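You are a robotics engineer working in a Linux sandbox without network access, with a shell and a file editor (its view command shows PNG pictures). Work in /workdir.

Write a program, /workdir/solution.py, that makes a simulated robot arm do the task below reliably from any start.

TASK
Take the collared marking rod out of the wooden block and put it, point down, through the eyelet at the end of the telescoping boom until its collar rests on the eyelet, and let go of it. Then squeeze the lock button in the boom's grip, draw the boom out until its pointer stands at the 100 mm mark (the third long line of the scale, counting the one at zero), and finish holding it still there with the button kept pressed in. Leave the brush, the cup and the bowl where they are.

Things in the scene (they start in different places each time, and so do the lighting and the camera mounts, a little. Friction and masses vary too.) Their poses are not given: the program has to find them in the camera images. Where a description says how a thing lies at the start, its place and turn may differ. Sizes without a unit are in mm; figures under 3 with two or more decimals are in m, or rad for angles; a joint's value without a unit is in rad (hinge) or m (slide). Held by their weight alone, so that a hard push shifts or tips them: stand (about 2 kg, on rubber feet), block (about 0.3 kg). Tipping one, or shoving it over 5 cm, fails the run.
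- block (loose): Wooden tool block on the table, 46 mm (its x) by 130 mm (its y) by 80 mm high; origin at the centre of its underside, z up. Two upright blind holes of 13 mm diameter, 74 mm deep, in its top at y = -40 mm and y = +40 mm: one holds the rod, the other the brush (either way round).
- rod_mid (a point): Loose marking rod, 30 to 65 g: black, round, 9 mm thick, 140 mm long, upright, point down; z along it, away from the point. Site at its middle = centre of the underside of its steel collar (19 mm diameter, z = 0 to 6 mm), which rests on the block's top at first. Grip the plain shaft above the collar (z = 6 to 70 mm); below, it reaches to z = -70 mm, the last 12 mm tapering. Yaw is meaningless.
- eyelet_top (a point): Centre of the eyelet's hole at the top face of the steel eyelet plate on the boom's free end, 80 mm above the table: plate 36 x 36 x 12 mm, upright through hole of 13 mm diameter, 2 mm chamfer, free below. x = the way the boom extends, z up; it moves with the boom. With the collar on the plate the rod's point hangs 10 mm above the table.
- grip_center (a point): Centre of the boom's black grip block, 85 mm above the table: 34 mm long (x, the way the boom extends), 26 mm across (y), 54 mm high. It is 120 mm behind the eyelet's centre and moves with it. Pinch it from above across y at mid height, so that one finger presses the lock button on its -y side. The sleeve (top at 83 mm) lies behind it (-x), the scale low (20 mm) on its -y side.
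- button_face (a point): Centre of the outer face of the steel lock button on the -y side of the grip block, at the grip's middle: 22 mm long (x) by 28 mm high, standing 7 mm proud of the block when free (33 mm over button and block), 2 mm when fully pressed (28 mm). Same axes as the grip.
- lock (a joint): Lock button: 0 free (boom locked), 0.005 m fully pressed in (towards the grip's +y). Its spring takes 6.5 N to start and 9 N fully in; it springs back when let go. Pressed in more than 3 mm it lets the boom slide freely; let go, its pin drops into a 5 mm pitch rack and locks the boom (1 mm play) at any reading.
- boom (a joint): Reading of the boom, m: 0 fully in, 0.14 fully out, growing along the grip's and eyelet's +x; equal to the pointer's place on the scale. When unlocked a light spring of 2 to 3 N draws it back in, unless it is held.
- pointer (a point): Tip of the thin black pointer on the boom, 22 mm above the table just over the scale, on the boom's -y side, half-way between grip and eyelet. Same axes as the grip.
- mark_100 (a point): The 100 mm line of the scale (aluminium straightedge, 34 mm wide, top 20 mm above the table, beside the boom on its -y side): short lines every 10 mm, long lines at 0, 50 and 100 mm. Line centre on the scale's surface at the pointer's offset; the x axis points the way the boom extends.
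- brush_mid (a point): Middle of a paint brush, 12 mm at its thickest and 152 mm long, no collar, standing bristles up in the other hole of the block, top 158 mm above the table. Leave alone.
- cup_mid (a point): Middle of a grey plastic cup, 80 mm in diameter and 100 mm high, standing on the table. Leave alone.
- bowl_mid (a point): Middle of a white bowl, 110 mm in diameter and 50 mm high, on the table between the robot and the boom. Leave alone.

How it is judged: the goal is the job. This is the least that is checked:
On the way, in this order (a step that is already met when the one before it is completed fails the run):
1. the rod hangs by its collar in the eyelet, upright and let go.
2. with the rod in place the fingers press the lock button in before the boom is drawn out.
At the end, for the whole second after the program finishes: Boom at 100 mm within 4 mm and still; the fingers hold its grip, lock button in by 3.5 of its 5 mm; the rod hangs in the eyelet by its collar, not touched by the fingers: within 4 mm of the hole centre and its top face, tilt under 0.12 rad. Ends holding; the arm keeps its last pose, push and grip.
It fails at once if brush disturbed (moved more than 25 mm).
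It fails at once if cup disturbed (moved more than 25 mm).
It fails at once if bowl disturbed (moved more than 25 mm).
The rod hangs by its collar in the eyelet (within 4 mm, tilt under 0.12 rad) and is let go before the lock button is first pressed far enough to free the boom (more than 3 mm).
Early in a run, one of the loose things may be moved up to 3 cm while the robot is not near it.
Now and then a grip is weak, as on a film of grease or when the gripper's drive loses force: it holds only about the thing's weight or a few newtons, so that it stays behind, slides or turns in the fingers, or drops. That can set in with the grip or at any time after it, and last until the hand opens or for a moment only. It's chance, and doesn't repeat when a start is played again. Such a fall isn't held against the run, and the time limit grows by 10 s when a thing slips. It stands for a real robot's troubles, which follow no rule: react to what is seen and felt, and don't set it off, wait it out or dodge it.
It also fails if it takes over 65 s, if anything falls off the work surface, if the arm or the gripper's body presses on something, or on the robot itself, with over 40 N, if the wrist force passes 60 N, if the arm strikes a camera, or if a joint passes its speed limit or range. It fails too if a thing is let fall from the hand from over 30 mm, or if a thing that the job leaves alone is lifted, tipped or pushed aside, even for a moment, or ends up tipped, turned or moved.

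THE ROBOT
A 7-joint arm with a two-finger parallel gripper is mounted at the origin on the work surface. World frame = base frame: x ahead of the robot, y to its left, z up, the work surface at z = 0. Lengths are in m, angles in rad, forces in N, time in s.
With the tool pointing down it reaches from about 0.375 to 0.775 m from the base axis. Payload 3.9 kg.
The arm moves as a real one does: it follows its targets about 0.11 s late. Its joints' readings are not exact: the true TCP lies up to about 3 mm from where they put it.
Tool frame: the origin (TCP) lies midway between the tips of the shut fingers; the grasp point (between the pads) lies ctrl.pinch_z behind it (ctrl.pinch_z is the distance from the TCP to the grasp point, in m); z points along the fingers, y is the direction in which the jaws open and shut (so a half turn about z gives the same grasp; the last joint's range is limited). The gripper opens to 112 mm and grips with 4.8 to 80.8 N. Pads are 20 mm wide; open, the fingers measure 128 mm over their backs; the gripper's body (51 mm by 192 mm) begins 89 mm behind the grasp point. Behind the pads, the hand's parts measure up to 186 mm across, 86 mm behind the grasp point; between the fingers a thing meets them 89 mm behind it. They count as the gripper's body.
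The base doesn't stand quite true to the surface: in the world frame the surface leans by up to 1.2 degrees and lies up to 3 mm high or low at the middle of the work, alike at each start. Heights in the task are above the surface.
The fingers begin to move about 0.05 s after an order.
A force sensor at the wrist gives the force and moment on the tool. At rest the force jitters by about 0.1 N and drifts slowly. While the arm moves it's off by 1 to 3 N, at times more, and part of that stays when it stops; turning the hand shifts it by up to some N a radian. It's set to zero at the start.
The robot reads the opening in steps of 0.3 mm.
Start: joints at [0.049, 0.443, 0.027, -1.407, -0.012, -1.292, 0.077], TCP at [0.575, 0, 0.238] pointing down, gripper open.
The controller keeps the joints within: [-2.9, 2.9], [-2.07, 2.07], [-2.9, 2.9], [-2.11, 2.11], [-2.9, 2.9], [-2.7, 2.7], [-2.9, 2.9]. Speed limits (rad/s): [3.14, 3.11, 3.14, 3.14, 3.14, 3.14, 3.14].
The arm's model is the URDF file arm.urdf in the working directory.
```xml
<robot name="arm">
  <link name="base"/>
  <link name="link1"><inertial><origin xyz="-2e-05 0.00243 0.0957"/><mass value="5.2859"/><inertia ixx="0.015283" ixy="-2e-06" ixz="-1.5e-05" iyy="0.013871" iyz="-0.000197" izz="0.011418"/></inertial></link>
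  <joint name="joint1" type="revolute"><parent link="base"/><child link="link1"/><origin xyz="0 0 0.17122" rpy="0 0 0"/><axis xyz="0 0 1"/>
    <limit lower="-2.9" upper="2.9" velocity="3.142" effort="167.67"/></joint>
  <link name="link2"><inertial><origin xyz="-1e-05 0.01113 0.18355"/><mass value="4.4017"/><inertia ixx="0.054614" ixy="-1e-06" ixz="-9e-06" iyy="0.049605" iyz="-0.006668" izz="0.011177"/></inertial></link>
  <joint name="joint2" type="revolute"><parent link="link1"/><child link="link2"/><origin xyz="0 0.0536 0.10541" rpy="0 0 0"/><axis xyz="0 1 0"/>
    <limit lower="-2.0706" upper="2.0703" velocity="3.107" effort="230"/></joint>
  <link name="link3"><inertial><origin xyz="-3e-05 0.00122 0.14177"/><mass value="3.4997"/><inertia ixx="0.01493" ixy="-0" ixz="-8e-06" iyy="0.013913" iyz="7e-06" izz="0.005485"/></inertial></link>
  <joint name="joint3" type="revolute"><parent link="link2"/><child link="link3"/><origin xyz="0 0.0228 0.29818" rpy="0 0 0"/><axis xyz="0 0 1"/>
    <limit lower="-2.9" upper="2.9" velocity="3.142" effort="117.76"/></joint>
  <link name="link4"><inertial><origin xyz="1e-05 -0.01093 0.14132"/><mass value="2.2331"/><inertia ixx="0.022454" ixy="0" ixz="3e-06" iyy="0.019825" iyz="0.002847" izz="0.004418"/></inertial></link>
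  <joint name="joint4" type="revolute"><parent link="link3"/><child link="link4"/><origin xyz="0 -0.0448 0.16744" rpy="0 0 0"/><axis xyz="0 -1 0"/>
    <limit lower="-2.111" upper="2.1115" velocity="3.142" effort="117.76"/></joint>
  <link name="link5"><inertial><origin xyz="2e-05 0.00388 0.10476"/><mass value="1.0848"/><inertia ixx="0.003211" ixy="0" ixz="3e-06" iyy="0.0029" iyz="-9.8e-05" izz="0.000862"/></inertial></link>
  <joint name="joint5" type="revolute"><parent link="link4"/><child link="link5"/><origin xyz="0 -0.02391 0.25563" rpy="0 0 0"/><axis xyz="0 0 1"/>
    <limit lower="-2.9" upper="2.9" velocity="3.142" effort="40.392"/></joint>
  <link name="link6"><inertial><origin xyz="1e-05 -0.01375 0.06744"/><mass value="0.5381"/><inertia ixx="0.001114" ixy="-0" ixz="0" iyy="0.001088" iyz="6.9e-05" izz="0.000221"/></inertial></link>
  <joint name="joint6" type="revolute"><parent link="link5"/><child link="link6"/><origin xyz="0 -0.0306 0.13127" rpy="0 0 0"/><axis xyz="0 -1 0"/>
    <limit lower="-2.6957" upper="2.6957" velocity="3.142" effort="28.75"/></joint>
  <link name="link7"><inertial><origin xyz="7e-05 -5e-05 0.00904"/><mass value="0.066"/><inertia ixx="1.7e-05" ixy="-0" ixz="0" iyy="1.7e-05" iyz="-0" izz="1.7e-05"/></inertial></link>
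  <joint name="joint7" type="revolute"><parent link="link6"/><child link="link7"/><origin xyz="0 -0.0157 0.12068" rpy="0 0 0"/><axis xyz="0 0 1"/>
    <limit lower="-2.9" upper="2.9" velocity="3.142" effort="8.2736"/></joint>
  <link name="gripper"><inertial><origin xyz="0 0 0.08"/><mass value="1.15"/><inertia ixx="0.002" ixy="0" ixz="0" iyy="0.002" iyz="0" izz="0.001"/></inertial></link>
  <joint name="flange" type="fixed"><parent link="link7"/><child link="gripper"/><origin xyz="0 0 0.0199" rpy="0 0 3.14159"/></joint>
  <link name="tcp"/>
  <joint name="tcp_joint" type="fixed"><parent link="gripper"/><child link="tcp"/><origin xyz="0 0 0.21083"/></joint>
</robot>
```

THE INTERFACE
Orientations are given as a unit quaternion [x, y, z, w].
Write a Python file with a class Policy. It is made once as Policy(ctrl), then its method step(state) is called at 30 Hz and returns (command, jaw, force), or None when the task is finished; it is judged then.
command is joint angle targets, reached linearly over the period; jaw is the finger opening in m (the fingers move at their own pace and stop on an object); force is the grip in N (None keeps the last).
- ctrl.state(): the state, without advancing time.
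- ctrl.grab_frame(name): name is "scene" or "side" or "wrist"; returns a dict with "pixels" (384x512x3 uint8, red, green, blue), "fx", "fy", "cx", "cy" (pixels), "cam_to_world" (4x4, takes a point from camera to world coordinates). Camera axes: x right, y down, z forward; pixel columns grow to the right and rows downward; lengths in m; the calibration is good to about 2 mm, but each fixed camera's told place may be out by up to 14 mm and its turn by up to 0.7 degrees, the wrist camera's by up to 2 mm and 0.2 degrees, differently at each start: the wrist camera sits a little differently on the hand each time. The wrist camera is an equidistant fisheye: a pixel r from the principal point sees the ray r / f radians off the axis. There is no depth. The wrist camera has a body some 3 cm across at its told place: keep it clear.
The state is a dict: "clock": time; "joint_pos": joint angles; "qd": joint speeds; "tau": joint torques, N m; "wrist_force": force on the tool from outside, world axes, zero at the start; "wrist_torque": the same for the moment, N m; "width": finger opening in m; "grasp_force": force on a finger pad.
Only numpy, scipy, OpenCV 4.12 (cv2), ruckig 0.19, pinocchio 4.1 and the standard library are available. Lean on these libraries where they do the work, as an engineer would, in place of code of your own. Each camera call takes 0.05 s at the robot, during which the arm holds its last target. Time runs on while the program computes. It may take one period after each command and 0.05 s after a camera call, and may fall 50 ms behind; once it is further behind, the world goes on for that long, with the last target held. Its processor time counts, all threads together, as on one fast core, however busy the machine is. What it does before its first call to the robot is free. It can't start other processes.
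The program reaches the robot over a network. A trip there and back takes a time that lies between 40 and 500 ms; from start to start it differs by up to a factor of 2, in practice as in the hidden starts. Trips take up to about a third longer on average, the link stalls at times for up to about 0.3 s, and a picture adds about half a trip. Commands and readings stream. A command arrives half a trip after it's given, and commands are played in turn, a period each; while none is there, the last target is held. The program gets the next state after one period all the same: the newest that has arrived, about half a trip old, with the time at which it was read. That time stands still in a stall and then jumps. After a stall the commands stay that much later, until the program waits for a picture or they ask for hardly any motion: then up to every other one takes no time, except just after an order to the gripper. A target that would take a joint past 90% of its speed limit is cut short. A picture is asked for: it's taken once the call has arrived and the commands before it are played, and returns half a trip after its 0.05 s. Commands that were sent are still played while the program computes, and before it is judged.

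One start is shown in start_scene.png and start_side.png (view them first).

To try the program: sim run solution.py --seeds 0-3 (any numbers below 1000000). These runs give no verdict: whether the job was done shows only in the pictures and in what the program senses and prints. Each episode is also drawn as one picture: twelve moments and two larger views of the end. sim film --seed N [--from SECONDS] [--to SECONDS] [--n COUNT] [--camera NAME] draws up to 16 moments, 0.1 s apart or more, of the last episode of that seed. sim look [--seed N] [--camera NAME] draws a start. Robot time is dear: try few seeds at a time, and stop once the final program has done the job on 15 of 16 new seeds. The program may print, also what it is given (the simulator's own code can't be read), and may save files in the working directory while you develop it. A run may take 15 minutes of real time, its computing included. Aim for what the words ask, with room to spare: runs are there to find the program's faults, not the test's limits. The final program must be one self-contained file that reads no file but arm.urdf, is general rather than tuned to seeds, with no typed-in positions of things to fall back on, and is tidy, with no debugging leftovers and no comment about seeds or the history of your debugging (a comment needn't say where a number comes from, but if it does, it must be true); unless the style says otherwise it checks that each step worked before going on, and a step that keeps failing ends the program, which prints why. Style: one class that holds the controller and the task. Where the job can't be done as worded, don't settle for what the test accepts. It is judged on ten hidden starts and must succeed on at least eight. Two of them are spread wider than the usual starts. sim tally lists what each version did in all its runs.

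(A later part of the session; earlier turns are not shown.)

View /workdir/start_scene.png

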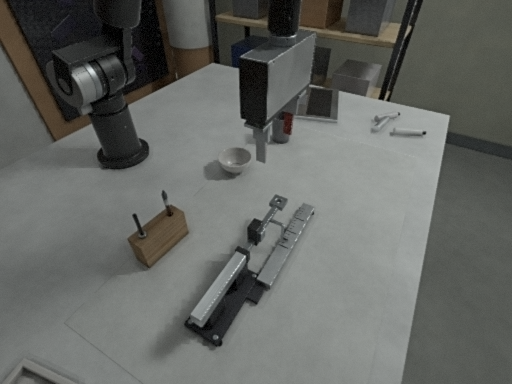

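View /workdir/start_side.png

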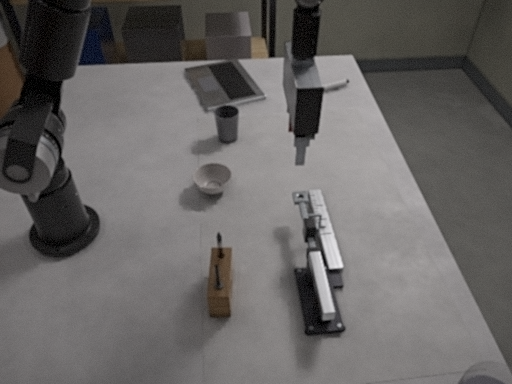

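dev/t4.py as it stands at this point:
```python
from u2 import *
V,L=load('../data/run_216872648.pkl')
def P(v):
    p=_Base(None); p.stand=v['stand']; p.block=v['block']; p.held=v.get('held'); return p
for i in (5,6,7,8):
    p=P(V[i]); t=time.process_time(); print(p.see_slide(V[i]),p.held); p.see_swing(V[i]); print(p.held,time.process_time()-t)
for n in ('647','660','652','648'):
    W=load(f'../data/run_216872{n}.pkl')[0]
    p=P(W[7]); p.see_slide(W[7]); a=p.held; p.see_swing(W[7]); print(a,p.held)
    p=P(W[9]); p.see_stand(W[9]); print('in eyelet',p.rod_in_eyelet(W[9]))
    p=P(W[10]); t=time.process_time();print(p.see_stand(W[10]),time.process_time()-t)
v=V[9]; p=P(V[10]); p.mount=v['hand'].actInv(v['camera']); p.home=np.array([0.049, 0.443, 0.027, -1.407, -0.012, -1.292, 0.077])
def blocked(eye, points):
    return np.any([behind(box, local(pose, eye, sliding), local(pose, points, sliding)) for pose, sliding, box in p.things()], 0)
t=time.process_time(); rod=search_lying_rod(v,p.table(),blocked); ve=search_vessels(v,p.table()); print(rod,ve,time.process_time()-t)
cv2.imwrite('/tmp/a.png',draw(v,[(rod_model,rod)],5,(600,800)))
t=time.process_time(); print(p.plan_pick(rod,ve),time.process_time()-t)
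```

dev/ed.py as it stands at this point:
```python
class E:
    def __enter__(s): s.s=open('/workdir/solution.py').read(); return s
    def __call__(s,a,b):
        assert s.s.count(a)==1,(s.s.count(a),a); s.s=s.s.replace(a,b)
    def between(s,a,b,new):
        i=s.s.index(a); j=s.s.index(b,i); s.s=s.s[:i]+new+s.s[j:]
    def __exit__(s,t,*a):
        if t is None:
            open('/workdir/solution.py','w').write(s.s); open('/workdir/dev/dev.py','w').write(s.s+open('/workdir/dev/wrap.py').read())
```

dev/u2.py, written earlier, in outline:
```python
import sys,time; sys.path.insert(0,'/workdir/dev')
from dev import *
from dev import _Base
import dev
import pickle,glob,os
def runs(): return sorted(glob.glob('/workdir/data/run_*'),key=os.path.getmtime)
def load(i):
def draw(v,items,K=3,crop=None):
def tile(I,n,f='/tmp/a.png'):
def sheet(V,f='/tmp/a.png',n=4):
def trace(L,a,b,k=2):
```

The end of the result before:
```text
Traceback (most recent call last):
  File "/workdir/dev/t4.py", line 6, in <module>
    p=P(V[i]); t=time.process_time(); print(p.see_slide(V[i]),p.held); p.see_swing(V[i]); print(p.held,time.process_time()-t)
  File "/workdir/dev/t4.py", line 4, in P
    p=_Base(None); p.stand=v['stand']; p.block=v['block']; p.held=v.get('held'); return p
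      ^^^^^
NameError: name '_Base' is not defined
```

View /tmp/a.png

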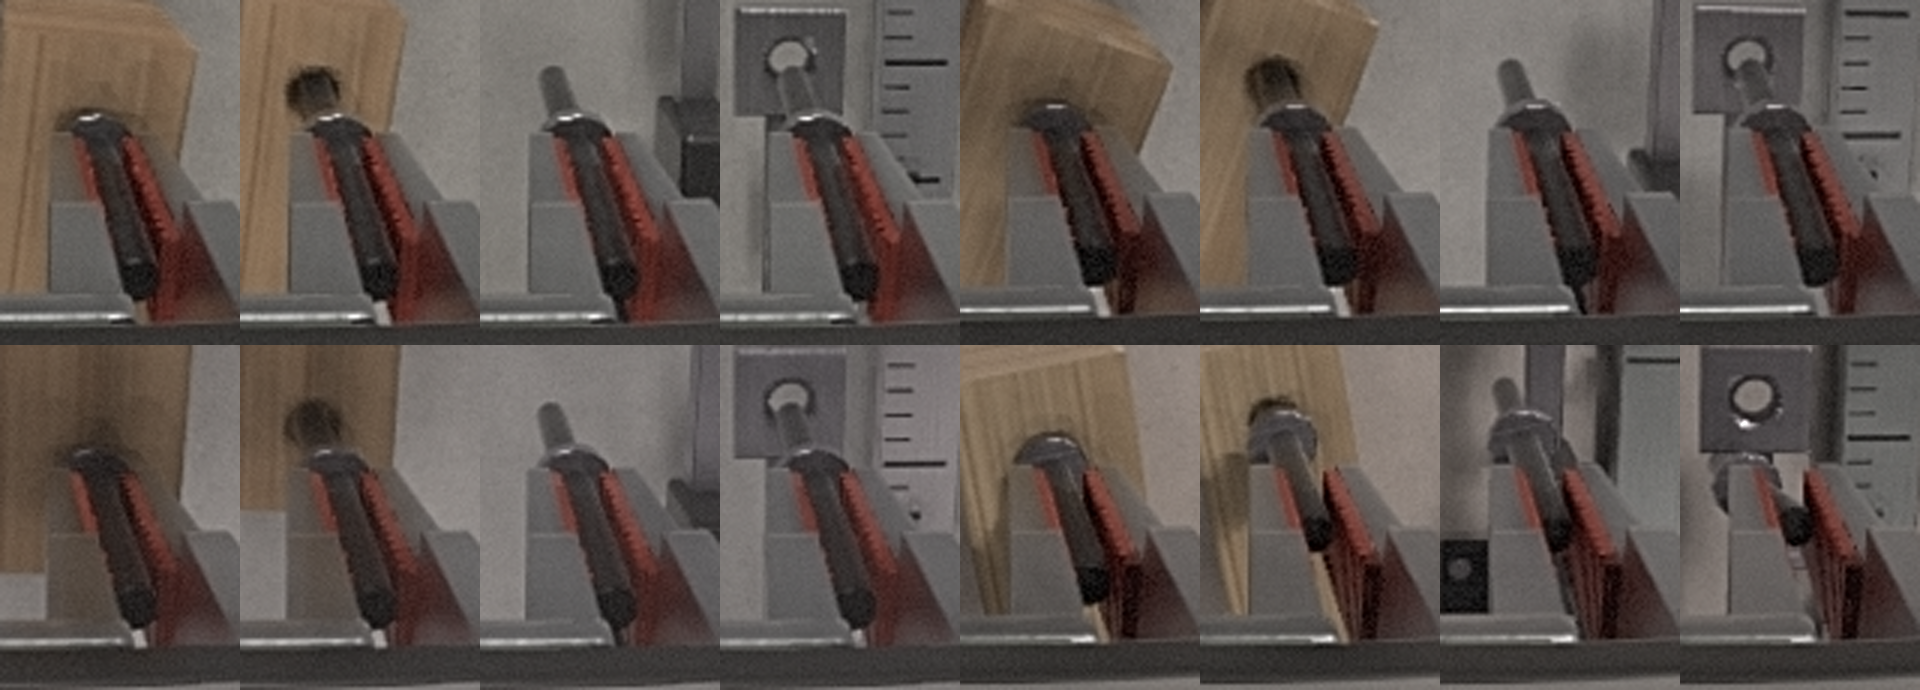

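```bash
cd /workdir; sed -i 's/_Base(None)/dev._Base(None)/; s#\.\./data#data#' dev/t4.py; python dev/t4.py
```

View /tmp/a.png

```text
0.00969076435016841 [-0.0003  0.     -0.031   0.     -0.0006  0.      0.    ]
[-0.0003  0.     -0.031   0.     -0.0006  0.      0.    ] 0.1924547109999999
0.03369076435016839 [-0.0003  0.     -0.055   0.     -0.0006  0.      0.    ]
[-0.0027  0.     -0.0529  0.      0.0444  0.      0.    ] 0.17189859500000004
0.03369076435016839 [-0.0003  0.     -0.055   0.     -0.0006  0.      0.    ]
[-0.0003  0.     -0.055   0.     -0.0006  0.      0.    ] 0.13774437200000023
0.03669076435016838 [-0.0003  0.     -0.058   0.     -0.0006  0.      0.    ]
[ 0.0051  0.     -0.0598  0.     -0.0906  0.      0.    ] 0.1255865479999998
[-0.0008  0.     -0.019   0.      0.0006  0.      0.    ] [-0.0008  0.     -0.019   0.      0.0006  0.      0.    ]
       stand_model [ 0.6491  0.0674  0.0045  0.0043 -0.0061  1.4095  0.054 ] [1.   0.78 0.86 0.44]
       seated_rod_model [ 0.6677  0.1813  0.0851  0.0079 -0.029   0.      0.    ] [0.   0.7  0.59 0.75]
in eyelet True
       stand_model [ 0.6495  0.0677  0.0046  0.0028 -0.007   1.4103  0.0515] [1.   0.72 0.71 0.48]
True 0.18726285799999998
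[-0.0011  0.     -0.022   0.      0.0018  0.      0.    ] [-0.0011  0.     -0.022   0.      0.0018  0.      0.    ]
       stand_model [ 0.6519 -0.0699  0.0052 -0.0007 -0.0005  1.6927  0.035 ] [1.   0.85 0.8  0.72]
       seated_rod_model [ 0.6401  0.0256  0.0851  0.0063 -0.0211  0.      0.    ] [0.   0.7  0.55 0.75]
in eyelet True
       stand_model [ 0.6525 -0.0694  0.0056  0.0043 -0.0012  1.6904  0.0315] [1.   0.77 0.66 0.52]
True 0.19463166500000018
[-0.001   0.     -0.022   0.      0.0006  0.      0.    ] [-0.001   0.     -0.022   0.      0.0006  0.      0.    ]
       stand_model [ 0.64   -0.0852 -0.0008 -0.0012  0.0035  1.4039  0.0286] [0.98 0.85 0.89 0.83]
       seated_rod_model [ 0.6539  0.0026  0.079  -0.0187 -0.0031  0.      0.    ] [0.   0.75 0.45 0.9 ]
in eyelet True
       stand_model [ 0.6396 -0.085   0.0034  0.0067  0.0114  1.4057  0.0263] [1.   0.75 0.6  0.52]
True 0.2285527380000003
[-0.0003  0.     -0.055   0.     -0.0006  0.      0.    ] [-0.0003  0.     -0.055   0.     -0.0006  0.      0.    ]
       stand_model [ 0.5755  0.018   0.0016  0.0007 -0.003   1.3986  0.0192] [0.98 0.83 0.89 0.82]
       seated_rod_model [0.5876 0.0967 0.0817 0.0341 0.0136 0.     0.    ] [0.   0.8  0.41 0.2 ]
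in eyelet False
       stand_model [ 0.5741  0.0192  0.0006  0.0078 -0.0114  1.4112  0.0206] [1.   0.9  0.76 0.9 ]
True 0.2165336060000005
       rod_model [ 0.527   0.0546  0.0111 -1.411   0.7016  0.      0.    ] [0.85 0.8  0.95 0.25]
       rod_model [ 0.5297  0.06    0.0111  1.4151 -0.7031  0.      0.    ] [1.   0.75 1.   0.  ]
[ 0.5297  0.06    0.0111  1.4067 -0.6989  0.      0.    ] [(array([0.4457, 0.1293]), np.float64(0.055), np.float64(0.05)), (array([0.4657, 0.1173]), np.float64(0.04), np.float64(0.1))] 0.6593144859999995
Traceback (most recent call last):
  File "/workdir/dev/t4.py", line 17, in <module>
    t=time.process_time(); print(p.plan_pick(rod,ve),time.process_time()-t)
                                 ~~~~~~~~~~~^^^^^^^^
  File "/workdir/dev/dev.py", line 953, in plan_pick
    raise Failure("the rod lies where the hand cannot take it without touching something")
dev.Failure: the rod lies where the hand cannot take it without touching something
```

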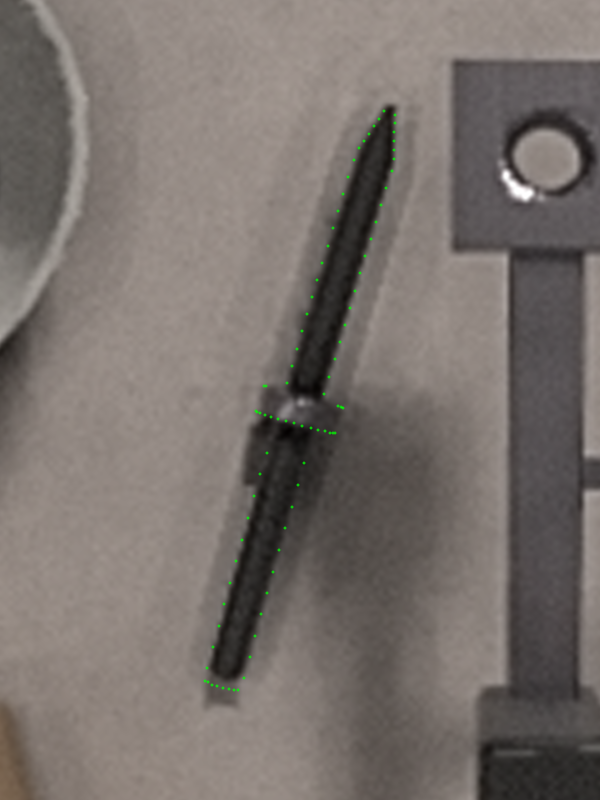

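```bash
cd /workdir/dev; python - <<'EOF'
from ed import E
with E() as e:
    e('''    """(centre, radius, height) of every round rim that could be the bowl's or the cup's."""
    step, vessels = 2 * MM, []
    for radius, height in VESSELS:''','''    """(centre, radius, height) of every round rim that could be the light bowl's or the dark cup's."""
    step, vessels = 2 * MM, []
    for (radius, height), dark in zip(VESSELS, (False, True)):''')
    e('''        vessels += [(grid[0, 0, :2] + step * rim[:2], radius, height) for rim in ([] if rims is None else rims[0])]
''','''        for col, row, _ in [] if rims is None else rims[0]:
            if (np.median(cv2.getRectSubPix(flat, (21, 21), (col, row))) < 150 * 0.6) == dark:
                vessels.append((grid[0, 0, :2] + step * np.array([col, row]), radius, height))
''')
EOF
cd ..; wc -l solution.py; cat > dev/t5.py <<'EOF'
from u2 import *
rng=np.random.default_rng(0); ok=n=0
for nm in ('647','660','652','648'):
    V,L=load(f'data/run_216872{nm}.pkl'); v=V[9]; p=dev._Base(None); p.stand=v['stand']; p.block=v['block']
    p.mount=v['hand'].actInv(v['camera']); p.home=np.array([0.049, 0.443, 0.027, -1.407, -0.012, -1.292, 0.077])
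    ve=search_vessels(v,p.table())+search_vessels(V[7],p.table()); print(ve)
    ey=place(p.stand,EYELET,True); k=0
    while k<12:
        c=p.block[:3]+rng.uniform(.1,1.1)*(ey-p.block[:3])+rng.normal(0,.05,3); c[2]=p.table()+.0095; a=rng.uniform(-np.pi,np.pi)
        rod=rod_pose(c,turn(a)@X); P=place(rod,np.outer(np.linspace(-.07,.07,15),Z))
        if any(inside(b,local(po,P,s),.005).any() for po,s,b in p.things()) or any((np.linalg.norm(P[:,:2]-x[0],axis=1)<x[1]-.01).any() for x in ve): continue
        k+=1; n+=1; t=time.process_time()
        try: g,a1,a2=p.plan_pick(rod,ve); ok+=1; r=(g.rotation[2].round(2),a1.round(1),a2.round(1))
        except Failure: r=None
        print(local(p.stand,c,True)[:2].round(2),round(np.degrees(a)),r,round(time.process_time()-t,2))
print(ok,n)
EOF
python dev/t5.py
```

```text
1148 solution.py
[(array([0.4094, 0.1736]), np.float64(0.055), np.float64(0.05)), (array([0.4063, 0.1796]), np.float64(0.055), np.float64(0.05))]
[0.03 0.05] 113 (array([0.56, 0.  , 0.83]), array([ 0.7,  0.6,  0. , -1.2, -0.6, -1.5,  2. ]), array([ 0.8,  0.5,  0. , -1.7, -1.1, -1.1, -1.1])) 0.27
[ 0.12 -0.06] 157 (array([0.56, 0.  , 0.83]), array([ 0.7,  0.5,  0. , -1.5, -0.6, -1. ,  1.4]), array([ 0.8,  0.7,  0. , -1.4, -1. , -1.4, -1.1])) 0.25
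[-0.    0.04] 9 None 0.11
[-0.09  0.12] -51 None 0.1
[ 0.17 -0.05] 120 (array([0.56, 0.  , 0.83]), array([ 0.7,  1.1,  0. , -0.3, -0.6, -1.8,  1.7]), array([ 0.8,  0.7,  0. , -1.3, -0.9, -1.6, -1.1])) 0.26
[0.02 0.08] -59 None 1.46
[0.02 0.15] -72 (array([0.43, 0.  , 0.9 ]), array([-0. ,  0.4,  0.1, -1.3,  0.4, -1.5, -1.9]), array([-0.3,  0.6,  0. , -1.4,  1.1, -1.4,  1.1])) 0.29
[0.04 0.09] 82 (array([0.56, 0.  , 0.83]), array([ 0.7,  0.9,  0. , -0.7, -0.4, -2. ,  2.3]), array([ 0.8,  0.5,  0. , -1.7, -1.1, -1.2, -1.1])) 0.26
[-0.03  0.14] -84 None 1.12
[-0.03  0.02] 93 None 0.1
[-0.03  0.03] -87 None 0.08
[-0.08  0.1 ] -31 None 0.07
[(array([0.4437, 0.1112]), np.float64(0.055), np.float64(0.05))]
[-0.06  0.05] 73 None 0.07
[0.01 0.02] 130 (array([0.56, 0.  , 0.83]), array([ 0.4,  0.3,  0. , -1.7, -0.7, -1.1,  1.6]), array([ 0.6,  0.7,  0. , -1.3, -0.9, -1.7, -1. ])) 0.17
[0.09 0.06] 3 None 0.09
[0.01 0.08] 111 (array([0.56, 0.  , 0.83]), array([ 0.5,  0.3,  0. , -1.6, -0.6, -1.3,  1.9]), array([ 0.6,  0.6,  0. , -1.5, -0.9, -1.5, -1. ])) 0.18
[0.06 0.13] 149 (array([0.15, 0.  , 0.99]), array([ 0.2,  0.1,  0. , -1.7, -0.1, -1.2,  0.8]), array([ 0.7,  0.7,  0. , -1.8, -1.3, -1.6, -0.6])) 0.2
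[-0.09  0.08] 178 (array([0.15, 0.  , 0.99]), array([-0.2,  0.3,  0. , -1.5,  0. , -1.2, -0.1]), array([ 0.6,  1.1,  0. , -0.9, -1.1, -2.1, -0.9])) 0.18
[0.06 0.08] -149 (array([0.3 , 0.  , 0.96]), array([-0.1,  0.1,  0. , -1.7,  0.2, -1.1, -0.7]), array([-0.6,  0.6,  0. , -1.6,  1.3, -1.5,  0.9])) 0.58
[ 0.06 -0.01] 107 (array([0.56, 0.  , 0.83]), array([ 0.5,  0.6,  0. , -1.3, -0.6, -1.5,  1.9]), array([ 0.6,  0.7,  0. , -1.4, -0.9, -1.5, -1. ])) 0.2
[0.01 0.09] -130 (array([0.3 , 0.  , 0.96]), array([-0.3,  0.2,  0. , -1.6,  0.3, -1.2, -1.2]), array([ 0.5,  1.2,  0. , -0.6, -1.1, -2.2, -1.1])) 0.16
[0.17 0.06] -27 (array([0.3 , 0.  , 0.96]), array([ 0.1,  0.8,  0.1, -0.7,  0.1, -1.9, -2.5]), array([-0.6,  0.6,  0. , -1.6,  1.2, -1.5,  1. ])) 0.65
[0.08 0.03] 149 (array([0.3 , 0.  , 0.96]), array([ 0.3,  0.2,  0. , -1.6, -0.3, -1.1,  1. ]), array([ 0.6,  1. ,  0. , -1. , -1. , -2. , -0.9])) 0.4
[-0.    0.01] 96 None 0.13
[(array([0.4499, 0.1308]), np.float64(0.055), np.float64(0.05))]
[-0.04  0.21] -9 (array([-0.56, -0.  ,  0.83]), array([-0.1,  0.7,  0. , -0.9,  0. , -2.1,  0.1]), array([-0.5,  0.4,  0. , -1.6,  1.1, -1.2, -1.9])) 0.28
[0.02 0.09] -166 (array([0.43, 0.2 , 0.88]), array([-0.3,  0.1,  0. , -1.8,  0.5, -1. , -0.7]), array([-0.6,  0.6,  0. , -1.5,  1.1, -1.4,  1.1])) 1.82
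[0.08 0.  ] 113 (array([0.56, 0.  , 0.83]), array([ 0.5,  0.5,  0. , -1.4, -0.6, -1.4,  1.8]), array([ 0.6,  0.6,  0. , -1.5, -1. , -1.4, -1. ])) 0.26
[0.09 0.09] 91 (array([0.56, 0.  , 0.83]), array([ 0.5,  0.6,  0. , -1.2, -0.5, -1.6,  2.2]), array([ 0.5,  0.9,  0. , -1. , -0.9, -1.8, -1. ])) 0.26
[-0.06  0.12] -79 None 0.1
[-0.07  0.16] 4 (array([-0.56, -0.  ,  0.83]), array([-0.1,  0.9,  0. , -0.7, -0.1, -2.2, -0.1]), array([-0.5,  0.2,  0. , -1.9,  1.2, -0.9, -1.8])) 0.29
[-0.12  0.09] 78 (array([0.55, 0.2 , 0.81]), array([ 0.3,  0.4, -0. , -1.6, -0.6, -1.4,  2.3]), array([ 0.5,  0.8,  0. , -1.2, -0.9, -1.7, -1. ])) 0.27
[0.04 0.11] 27 (array([-0.3 , -0.  ,  0.96]), array([ 0.1,  0.7,  0. , -0.9, -0.1, -1.8, -0.3]), array([ 0.6,  1.1, -0. , -0.9, -1. , -2. ,  2.1])) 0.26
[-0.04  0.02] 32 None 0.1
[0.09 0.05] -57 None 0.11
[-0.16  0.14] -88 None 0.11
[-0.11  0.15] 171 None 0.16
[(array([0.4417, 0.1293]), np.float64(0.055), np.float64(0.05)), (array([0.4414, 0.1293]), np.float64(0.055), np.float64(0.05))]
[-0.1   0.06] 90 (array([-0.55, -0.2 ,  0.81]), array([ 0.5,  0.3,  0. , -1.8, -0.6, -1.3, -0.8]), array([ 0.6,  1. ,  0. , -0.7, -0.7, -2.1,  2.2])) 0.33
[-0.03  0.06] 7 None 0.09
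[0.05 0.04] -121 None 0.09
[-0.01  0.03] -27 None 0.08
[0.06 0.02] -140 None 0.09
[0.07 0.07] 31 (array([-0.43, -0.  ,  0.9 ]), array([ 0.4,  0.9,  0. , -0.5, -0.1, -2.1, -0.2]), array([-0.3,  1.1,  0.1, -0.4,  0.9, -2.3, -1.9])) 0.34
[-0.03  0.03] -98 None 0.08
[-0.02  0.08] -47 None 0.08
[-0.01  0.05] 2 None 0.1
[-0.06  0.06] -111 None 0.07
[0.02 0.1 ] 40 None 0.14
[0.08 0.06] 55 (array([0.56, 0.  , 0.83]), array([ 0.5,  0.9,  0. , -0.6, -0.3, -2.2,  2.6]), array([ 0.6,  0.9,  0. , -0.9, -0.8, -2. , -0.9])) 0.25
24 48
```

```bash
cd /workdir; sim run dev/dev.py --seeds 2-5 | grep -v -e lambda -e block_model -e collar_model | cut -c1-130
```

```text
seed 2: ran (27.47 s, 0.43 s of it while the program computed)
  peaks (forces smoothed over 0.04 s; joint_speed as a share of its limit): {'wrist_N': 20.41, 'joint_speed': 0.5}
  printed:
    data/run_217479449.pkl
           stand_model [0.6309 0.0584 0.0017 0.0101 0.0079 1.4115 0.0554] [1.   0.94 0.8  0.82]
           5.2 slide 0 [-0.0014 -0.     -0.0204 -0.      0.0015  0.      0.    ]
           6.2 slide 0 [-0.0014 -0.     -0.0204 -0.      0.0015  0.      0.    ]
           stand_model [ 0.6486  0.0674  0.0058  0.0043 -0.002   1.4098  0.0536] [0.96 0.71 0.59 0.71]
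           8.3 slide 0 [-0.0014 -0.     -0.0204 -0.      0.0015  0.      0.    ]
           9.4 slide 0 [-0.0014 -0.     -0.0204 -0.      0.0015  0.      0.    ]
           10.7 slide 1 [-0.0014  0.     -0.021   0.      0.0015  0.      0.    ]
           13.5 slide 0 [-0.0014  0.     -0.021   0.      0.0015  0.      0.    ]
           stand_model [ 0.6488  0.0675  0.0053  0.0103 -0.0025  1.4105  0.0543] [1.   0.86 0.82 0.65]
           seated_rod_model [ 0.6656  0.1789  0.0865 -0.0145  0.0018  0.      0.    ] [0.   0.6  0.32 0.8 ]
     16.2 s  the rod hangs in the eyelet
           stand_model [ 0.6497  0.0677  0.0043  0.0069 -0.0073  1.4124  0.0525] [1.   0.73 0.73 0.51]
           stand_model [ 0.649   0.0681  0.0048  0.0045 -0.0035  1.4125  0.0967] [0.92 0.77 0.71 0.51]
           stand_model [ 0.6489  0.0681  0.0051  0.0019 -0.0024  1.4124  0.0029] [0.9  0.71 0.21 0.41]
     23.6 s  the hold on the grip is failing (27.8 mm open, 30 N, 97.5 mm off its middle)
     23.6 s  taking a fresh hold of the grip
           stand_model [ 0.6473  0.0685  0.0051  0.002  -0.0001  1.4113  0.0983] [1.   0.83 0.68 0.68]
           seated_rod_model [ 0.6724  0.2247  0.0854  0.002  -0.0001  0.      0.    ] [0. 0. 0. 0.]
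     26.0 s  giving up: the rod no longer hangs in the eyelet
seed 3: ran (29.8 s, 0.31 s of it while the program computed)
  peaks (forces smoothed over 0.04 s; joint_speed as a share of its limit): {'wrist_N': 20.3, 'joint_speed': 0.57}
  printed:
    data/run_217479318.pkl
           stand_model [ 0.6284 -0.061   0.0045 -0.0024  0.0108  1.6919  0.0333] [0.98 0.93 0.81 0.62]
           5.5 slide 3 [-0.0012  0.     -0.023   0.      0.0031  0.      0.    ]
           6.5 slide 0 [-0.0012  0.     -0.023   0.      0.0031  0.      0.    ]
           stand_model [ 0.6522 -0.0699  0.0058  0.0008 -0.003   1.6951  0.0335] [0.98 0.84 0.63 0.6 ]
           8.6 slide 0 [-0.0012  0.     -0.023   0.      0.0031  0.      0.    ]
           9.6 slide 0 [-0.0012  0.     -0.023   0.      0.0031  0.      0.    ]
           10.9 slide 1 [-0.0012  0.     -0.024   0.      0.0031  0.      0.    ]
           13.7 slide -1 [-0.0012  0.     -0.023   0.      0.0031  0.      0.    ]
           stand_model [ 0.6519 -0.0699  0.0059  0.0007 -0.0007  1.6924  0.0335] [1.   0.73 0.79 0.54]
           seated_rod_model [ 0.6402  0.0236  0.086  -0.0048 -0.0202  0.      0.    ] [0.   0.65 0.55 1.  ]
     16.5 s  the rod hangs in the eyelet
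           stand_model [ 0.6525 -0.0695  0.0061  0.0022 -0.0023  1.6902  0.0319] [1.   0.76 0.7  0.52]
           stand_model [ 0.653  -0.0696  0.0057 -0.003  -0.0064  1.6897  0.076 ] [1.   0.81 0.77 0.57]
           stand_model [ 0.6528 -0.0697  0.0065 -0.0056 -0.0001  1.689   0.0016] [0.94 0.71 0.45 0.45]
     26.0 s  the hold on the grip is failing (27.8 mm open, 30 N, 97.7 mm off its middle)
     26.0 s  taking a fresh hold of the grip
           stand_model [ 0.6514 -0.0699  0.0062  0.0015  0.0037  1.6927  0.1001] [1.   0.82 0.71 0.78]
           seated_rod_model [0.6322 0.0889 0.0865 0.0015 0.0037 0.     0.    ] [0. 0. 0. 0.]
     28.3 s  giving up: the rod no longer hangs in the eyelet
seed 4: ran (30.8 s, 0.45 s of it while the program computed)
  peaks (forces smoothed over 0.04 s; joint_speed as a share of its limit): {'wrist_N': 18.84, 'joint_speed': 0.59}
  printed:
    data/run_217479652.pkl
           stand_model [ 0.6203 -0.0763  0.0014  0.0023  0.0105  1.406   0.0282] [1.   0.98 0.88 0.69]
           5.4 slide 2 [-0.001   0.     -0.022   0.      0.0001  0.      0.    ]
           6.5 slide 0 [-0.001   0.     -0.022   0.      0.0001  0.      0.    ]
           stand_model [ 0.6394 -0.0853  0.0024  0.0051  0.0066  1.4058  0.0301] [1.   0.67 0.63 0.61]
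           9.4 slide 0 [-0.001   0.     -0.022   0.      0.0001  0.      0.    ]
           10.6 slide 0 [-0.001   0.     -0.022   0.      0.0001  0.      0.    ]
           11.8 slide 1 [-0.001   0.     -0.023   0.      0.0001  0.      0.    ]
           14.4 slide 0 [-0.001   0.     -0.023   0.      0.0001  0.      0.    ]
           stand_model [ 0.6396 -0.0852  0.0004  0.0017  0.0063  1.4048  0.0288] [1.   0.91 0.88 0.93]
           seated_rod_model [ 0.6549  0.0044  0.0805  0.0009 -0.0133  0.      0.    ] [0.   0.75 0.64 0.9 ]
     17.1 s  the rod hangs in the eyelet
           stand_model [ 0.6397 -0.085   0.0032  0.0063  0.0117  1.4055  0.0271] [0.96 0.74 0.61 0.51]
           stand_model [ 0.6398 -0.0853  0.0037  0.004   0.0116  1.4055  0.0712] [1.   0.73 0.72 0.49]
           stand_model [ 0.6398 -0.0854  0.0037  0.0028  0.012   1.4073  0.1   ] [0.95 0.62 0.77 0.44]
           stand_model [ 0.6399 -0.0855  0.0036  0.0027  0.0114  1.4077  0.1   ] [0.95 0.58 0.75 0.46]
     29.3 s  holding the boom at 100.0 mm, 27.8 mm open
seed 5: ran (29.63 s, 0.42 s of it while the program computed)
  peaks (forces smoothed over 0.04 s; joint_speed as a share of its limit): {'wrist_N': 18.67, 'joint_speed': 0.54}
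  printed:
    data/run_217479638.pkl
           stand_model [0.5997 0.0066 0.002  0.0029 0.0095 1.3988 0.0193] [1.   0.84 0.82 0.93]
           5.4 slide 7 [-0.0005  0.     -0.028   0.     -0.0007  0.      0.    ]
           6.4 slide 0 [-0.0005  0.     -0.028   0.     -0.0007  0.      0.    ]
           stand_model [ 0.5751  0.0174  0.0038  0.0014 -0.0034  1.3999  0.0199] [0.95 0.86 0.82 0.68]
           8.6 slide 0 [-0.0005  0.     -0.028   0.     -0.0007  0.      0.    ]
           9.6 slide 0 [-0.0005  0.     -0.028   0.     -0.0007  0.      0.    ]
           10.8 slide 0 [-0.0005  0.     -0.028   0.     -0.0007  0.      0.    ]
           13.5 slide 0 [-0.0005  0.     -0.028   0.     -0.0007  0.      0.    ]
           stand_model [ 0.5754  0.0179  0.0017  0.0032 -0.0034  1.3999  0.0198] [1.   0.86 0.75 0.75]
           seated_rod_model [ 0.5888  0.096   0.082  -0.0086 -0.0221  0.      0.    ] [0.   0.75 0.5  0.7 ]
     15.9 s  the rod hangs in the eyelet
           stand_model [ 0.5755  0.0182  0.0032  0.0028 -0.0013  1.3989  0.0178] [0.96 0.76 0.71 0.71]
           stand_model [ 0.5749  0.0184  0.0032  0.0029 -0.0008  1.4005  0.0619] [1.   0.75 0.77 0.68]
           stand_model [ 0.5752  0.0182  0.0029  0.0037 -0.003   1.4003  0.1   ] [0.95 0.74 0.71 0.65]
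           stand_model [ 0.5753  0.0182  0.0028  0.0045 -0.0033  1.4007  0.1001] [0.95 0.76 0.73 0.65]
     28.2 s  holding the boom at 100.1 mm, 27.8 mm open
seed 2 drawn, picture: /workdir/pics/film_10_2.png
seed 3 drawn, picture: /workdir/pics/film_10_3.png
seed 4 drawn, picture: /workdir/pics/film_10_4.png
seed 5 drawn, picture: /workdir/pics/film_10_5.png
4 run
```

```bash
cd /workdir; python - <<'EOF'
import sys; sys.path.insert(0,'dev')
from u2 import *
I=[]
for n,i in (('449',-2),('318',-2),('652',-1)):
    V,L=load(f'data/run_217479{n}.pkl'); v=V[i]; p=v['stand'].copy(); p[6]=.1
    p,q=fit(v,brightness(v),stand_model,p,[0.005, 0.005, 0.004, 0.004, 0.004, 0.02, 0.003], (3, 2, 2))
    I.append(draw(v,[(stand_model,p)],4)[:1130,950:1550])
tile(I,3)
trace(L,17,30,6)
V,L=load(f'data/run_217479449.pkl');trace(L,18.5,24,4)
V,L=load(f'data/run_217479638.pkl');k=(L[:,11]==0)&(L[:,12]>20)&(L[:,0]<16); G=L[k]; print(n,'grip z',G[0,3],'touch z',G[-3,3],G[-3,7:10],'peak',G[:,9].max(),V[5]['block'])
EOF
```

View /tmp/a.png

```text
       stand_model [ 0.649   0.0681  0.005   0.0039 -0.0025  1.4134  0.1   ] [0.96 0.74 0.69 0.49]
       stand_model [ 0.6529 -0.0697  0.0061 -0.0033 -0.0042  1.6902  0.1   ] [0.96 0.76 0.75 0.49]
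       stand_model [ 0.6399 -0.0855  0.0036  0.0027  0.0114  1.4077  0.1   ] [0.95 0.6  0.74 0.44]
17.01 [ 643.9 -110.2  178.9] [0.2 2.8 1.6] [ 1.  -1.1  0.2] 56.0 56.0 0.0
17.35 [ 644.2 -112.6  179. ] [0.9 1.2 4. ] [0.4 0.2 0.3] 56.0 56.0 0.0
17.56 [ 644.1 -113.3  175.8] [ 4.4  8.7 23.3] [0.6 1.4 1.6] 56.0 56.0 0.0
17.76 [ 639.9 -121.5  151.7] [ 3.1  6.9 17.2] [ 2.4 -0.2  0.5] 56.0 56.0 0.0
17.95 [ 636.3 -127.9  133.8] [-0.4  0.5  1. ] [ 0.7 -0.1 -0.6] 56.0 56.0 0.0
18.16 [ 637.2 -128.7  132.1] [ 0.1 -3.5 15.3] [0.9 0.3 0.7] 56.0 56.0 0.0
18.36 [ 636.7 -128.5  115.5] [-1.  -7.1 18.2] [ 0.4 -1.7 -1.7] 56.0 56.0 0.0
18.56 [ 637.3 -122.6   95.2] [-0.9 -5.  16.8] [-1.   0.3  0.2] 56.0 56.0 0.0
18.75 [ 637.9 -117.6   77.7] [-0.4 -0.9  3.8] [ 0.5  0.1 -0.2] 56.0 56.0 0.0
18.95 [ 638.2 -116.4   73.3] [-0.2  0.3 -0.6] [ 0.4 -0.2  0.1] 56.0 37.0 0.0
19.15 [ 638.1 -117.    73.3] [-0.3 -0.3 -0.5] [ 0.4 -0.1  0.3] 41.6 37.0 0.0
19.35 [ 638.1 -117.    73.3] [-0.3 -0.3 -0.5] [ 0.5 -0.   0.1] 37.2 35.7 0.0
19.56 [ 638.1 -117.    73.3] [-0.3 -0.3 -0.5] [ 0.5 -0.3  0.1] 35.5 33.9 0.0
19.76 [ 638.5 -117.    73.3] [ 0.7 -0.4 -0.5] [ 2.3 -0.7 -1.8] 33.7 32.0 1.1
19.96 [ 638.1 -116.9   73.2] [ 1.2 -0.5 -0.7] [-2.7  2.1 13.3] 31.9 30.1 11.0
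20.15 [ 637.3 -116.4   73. ] [ 1.3 -0.1 -0.8] [-1.5 10.2 13.6] 30.2 28.2 9.4
20.35 [ 636.1 -117.1   73. ] [ 0.2 -0.8 -0.9] [-1.5 -1.7 14.2] 28.1 26.3 9.6
20.55 [ 636.1 -117.1   73. ] [ 0.2 -0.8 -0.9] [-1.7 -2.2 14.3] 27.8 18.0 29.9
20.76 [ 636.1 -117.1   73. ] [ 0.2 -0.8 -0.9] [-1.6 -1.8 14.1] 27.8 18.0 29.9
21.08 [ 636.1 -117.1   73. ] [-0.1 -2.5 -0.9] [-1.7 -1.9 14. ] 27.8 18.0 29.9
21.27 [ 636.2 -116.3   73. ] [-0.8 -6.9 -0.9] [-2.2 -2.1 14.5] 27.8 18.0 29.9
21.48 [ 637.2 -110.9   73. ] [-0.8 -7.4 -0.9] [-3.  -1.7 15.9] 27.8 18.0 29.9
21.68 [ 638.2 -104.9   73. ] [-0.8 -7.4 -0.9] [-2.6 -1.9 16.4] 27.8 18.0 29.9
21.88 [639.1 -99.3  73. ] [-0.8 -7.7 -1. ] [-1.8 -2.7 15.4] 27.8 18.0 29.9
22.07 [640.1 -93.4  73. ] [-0.8 -7.7 -1. ] [-0.1 -2.8 16.1] 27.8 18.0 29.9
22.27 [641.1 -87.5  73. ] [-0.8 -7.7 -1. ] [ 0.5 -3.1 14.9] 27.8 18.0 29.9
22.48 [642.1 -81.6  73.1] [-0.7 -7.2 -1. ] [ 1.3 -2.6 15.1] 27.8 18.0 29.9
22.68 [643.  -76.3  73.1] [-0.3 -4.4 -1. ] [ 3.2 -3.6 14.7] 27.8 18.0 29.9
22.88 [643.4 -73.9  73.1] [ 0.1 -2.  -1. ] [ 3.5 -3.7 14.6] 27.8 18.0 29.9
23.08 [643.4 -73.8  73.1] [ 0.2 -1.9 -1. ] [ 3.2 -3.5 14.6] 27.8 18.0 29.9
23.27 [643.4 -73.8  73.1] [ 0.2 -1.9 -1. ] [ 3.5 -3.6 14.6] 27.8 18.0 29.9
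23.48 [643.4 -73.8  73.1] [ 0.2 -1.9 -1. ] [ 3.3 -3.6 14.8] 27.8 18.0 29.9
23.68 [643.4 -73.8  73.1] [ 0.2 -1.9 -1. ] [ 3.6 -3.5 14.7] 27.8 18.0 29.9
23.88 [643.4 -73.8  73.1] [ 0.2 -1.9 -1. ] [ 3.5 -3.5 14.8] 27.8 18.0 29.9
24.21 [643.4 -73.8  73.1] [ 0.  -2.6 -1. ] [ 3.4 -3.6 14.7] 27.8 18.0 29.9
24.41 [643.5 -73.2  73.1] [-0.6 -6.2 -1. ] [ 4.  -3.8 14.1] 27.8 18.0 29.9
24.61 [644.2 -69.   73.1] [-0.9 -7.9 -1. ] [ 4.8 -3.3 12.8] 27.8 18.0 29.9
24.82 [645.2 -62.8  73.2] [-0.9 -7.7 -0.9] [ 7.3 -4.7  5.6] 27.8 18.0 29.9
25.02 [646.1 -56.9  73.3] [-0.6 -4.4 -0.4] [ 7.1 -5.6 -1.1] 27.8 18.0 30.0
25.21 [646.4 -54.5  73.3] [-0.5 -1.9  0.5] [ 7.6 -3.9 -2.3] 27.8 18.0 30.0
25.41 [646.4 -54.5  73.3] [-0.6 -1.9  1.3] [ 6.4 -3.9 -1.4] 27.8 18.0 30.0
25.61 [646.5 -54.5  73.3] [-0.6 -1.9  2. ] [ 5.5 -3.8 -0.5] 27.8 18.0 29.9
25.81 [646.5 -54.5  73.3] [-0.6 -2.2  2.6] [ 4.3 -3.7  0.6] 27.8 18.0 29.9
26.01 [646.5 -54.4  73.2] [-1.  -4.3  2.7] [-0.6 -2.7 13.7] 27.8 18.0 29.9
26.22 [647.  -51.7  73.2] [-1.3 -6.3  2.7] [-2.  -2.7 14.2] 27.8 18.0 29.9
26.41 [647.8 -47.3  73.2] [-0.8 -3.6  2.7] [-3.4 -2.6 15.2] 27.8 18.0 29.9
26.61 [648.2 -45.4  73.2] [-0.4 -1.8  2.7] [-3.4 -2.4 16. ] 27.8 18.0 29.9
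26.81 [648.2 -45.4  73.2] [-0.4 -1.8  2.7] [-3.7 -2.5 15.9] 27.8 18.0 29.9
27.02 [648.2 -45.4  73.2] [-0.4 -1.8  2.7] [-3.4 -2.5 15.7] 27.8 18.0 29.9
27.21 [648.2 -45.4  73.2] [-0.4 -1.8  2.7] [-3.4 -2.6 16.1] 27.8 18.0 29.9
27.42 [648.2 -45.4  73.2] [-0.4 -1.8  2.7] [-3.6 -2.6 15.9] 27.8 18.0 29.9
27.62 [648.2 -45.4  73.2] [-0.4 -1.8  2.7] [-3.6 -2.6 15.8] 27.8 18.0 29.9
27.95 [648.2 -45.4  73.2] [-0.4 -1.8  2.7] [-3.5 -2.5 16. ] 27.8 18.0 29.9
28.15 [648.2 -45.4  73.2] [-0.4 -1.8  2.7] [-3.7 -2.1 15.8] 27.8 18.0 29.9
28.35 [648.2 -45.4  73.2] [-0.4 -1.8  2.7] [-3.6 -2.4 15.9] 27.8 18.0 29.9
28.55 [648.2 -45.4  73.2] [-0.4 -1.8  2.7] [-3.7 -2.7 15.9] 27.8 18.0 29.9
28.74 [648.2 -45.4  73.2] [-0.4 -1.8  2.7] [-3.5 -2.8 15.9] 27.8 18.0 29.9
28.95 [648.2 -45.4  73.2] [-0.4 -1.8  2.7] [-3.6 -2.7 16.1] 27.8 18.0 29.9
29.15 [648.2 -45.4  73.2] [-0.4 -1.8  2.7] [-3.6 -2.3 15.7] 27.8 18.0 29.9
29.34 [648.2 -45.4  73.2] [-0.4 -1.8  2.7] [-3.7 -2.5 15.8] 27.8 18.0 29.9
18.52 [651.   60.5  78.1] [-0.2  0.1 -0.6] [-0.1  0.4  0.1] 36.9 35.4 0.0
18.66 [651.   60.5  78.2] [-0.2  0.  -0.6] [0.  0.3 0.2] 35.7 34.2 0.0
18.78 [651.   60.5  78.2] [-0.2  0.  -0.6] [0.1 0.2 0.3] 34.6 32.9 0.0
18.93 [651.   60.5  78.2] [ 0.5 -0.1 -0.6] [0.  0.1 0. ] 33.1 31.7 0.0
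18.97 [651.   60.5  78.2] [ 1.1 -0.2 -0.6] [-1.1  0.7  1. ] 32.8 30.4 7.6
19.19 [650.5  60.6  78. ] [ 1.3 -0.2 -0.7] [-4.9  2.1 13.2] 31.9 29.1 11.8
19.32 [650.2  60.7  77.9] [ 1.4 -0.2 -0.9] [-7.2  2.  21.3] 31.4 27.9 12.2
19.46 [649.4  60.4  77.9] [ 0.6 -0.4 -0.9] [-4.8 -1.1 16.9] 29.9 26.6 10.2
19.58 [648.7  60.2  77.9] [-0.  -0.6 -0.9] [-3.8 -0.8 15.6] 28.7 18.0 10.2
19.73 [648.3  60.2  77.9] [-0.4 -0.7 -0.9] [-4.  -1.3 15.6] 27.8 18.0 29.9
19.86 [648.3  60.2  77.9] [-0.4 -0.7 -0.9] [-4.1 -1.3 15.7] 27.8 18.0 29.9
20.27 [648.3  60.2  77.9] [-0.4 -1.  -0.9] [-4.1 -1.1 15.6] 27.8 18.0 29.9
20.41 [648.3  60.2  77.9] [-0.7 -3.  -0.9] [-3.9 -1.2 15.7] 27.8 18.0 29.9
20.54 [648.4  61.   77.9] [-1.2 -5.8 -0.9] [-2.1 -2.4 12.8] 27.8 18.0 29.9
20.68 [648.8  63.7  77.9] [-1.5 -7.  -0.9] [ 1.9 -2.6  9.5] 27.8 18.0 29.9
20.80 [649.3  67.1  78.1] [-1.5 -6.5 -0.6] [ 5.3 -3.5 -3.8] 27.8 18.0 29.9
20.94 [649.3  71.   78.2] [-1.5 -2.7  0.1] [ 1.6 -3.3 -6.8] 27.8 18.0 29.9
21.07 [649.6  72.3  78.1] [-1.2 -1.4  0.7] [-2.1 -1.9 -2.4] 27.8 18.0 29.9
21.21 [649.7  72.5  78.1] [-1.1 -1.3  1.1] [-6.1 -1.5  3.5] 27.8 18.0 29.9
21.34 [649.7  72.7  78.1] [-1.3 -2.7  1.3] [-6.8 -1.6  6.3] 27.8 18.0 29.9
21.48 [649.9  73.7  78.1] [-1.6 -5.   1.3] [-7.8 -1.6  7.6] 27.8 18.0 29.9
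21.61 [650.3  76.4  78.1] [-1.7 -6.3  1.4] [-7.5 -1.9  6.9] 27.8 18.0 29.9
21.73 [650.9  79.9  78.1] [-1.7 -6.8  1.4] [-6.9 -1.9  8. ] 27.8 18.0 29.9
21.88 [651.6  84.1  78.1] [-1.6 -6.5  1.4] [-5.7 -3.1  7.9] 27.8 18.0 29.9
22.00 [652.2  87.8  78.1] [-1.5 -6.8  1.4] [-5.7 -2.4  7.2] 27.8 18.0 29.9
22.14 [652.9  92.   78.1] [-1.4 -6.5  1.4] [-6.3 -2.2  7.9] 27.8 18.0 29.9
22.27 [653.5  95.7  78.1] [-1.4 -6.5  1.4] [-6.  -2.5  7.1] 27.8 18.0 29.9
22.41 [654.2  99.9  78.2] [-1.  -4.7  1.5] [-5.6 -2.8  7.8] 27.8 18.0 29.9
22.54 [654.7 102.8  78.2] [-0.6 -2.5  1.5] [-5.7 -2.6  7.3] 27.8 18.0 29.9
22.68 [655.  104.4  78.2] [-0.4 -1.   1.5] [-5.4 -2.2  7.4] 27.8 18.0 29.9
22.80 [655.  104.6  78.2] [-0.3 -0.8  1.5] [-5.6 -2.4  7.4] 27.8 18.0 29.9
23.07 [655.  104.6  78.2] [-0.5 -1.9  1.6] [-5.6 -2.   7.3] 27.8 18.0 29.9
23.20 [655.1 104.9  78.2] [-0.7 -3.4  1.7] [-5.2 -2.1  5.7] 27.8 18.0 29.9
23.33 [655.4 106.7  78.2] [-0.4 -1.9  1.7] [-5.3 -1.8  8.2] 27.8 18.0 29.9
23.47 [655.5 107.7  78.2] [-0.3 -0.9  1.7] [-5.7 -2.1  8.2] 27.8 18.0 29.9
23.60 [655.5 107.8  78.2] [-0.3 -0.8  1.7] [-6.  -2.1  8.2] 27.8 56.0 29.9
23.86 [656.1 107.8  78.1] [ 0.3 -0.9  1.7] [ 6.1 -3.7 -3.6] 29.9 56.0 5.1
23.99 [656.3 108.2  77.4] [ 0.5 -0.4  0.9] [-0.4  0.5 -0.1] 44.2 56.0 0.0
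652 grip z 0.10578514724777602 touch z 0.10869943284172354 [-2.8569 -0.4202 10.225 ] peak 12.330340411909209 [ 0.4209 -0.063   0.0045  0.0013  0.0012  3.1664  0.    ]
```

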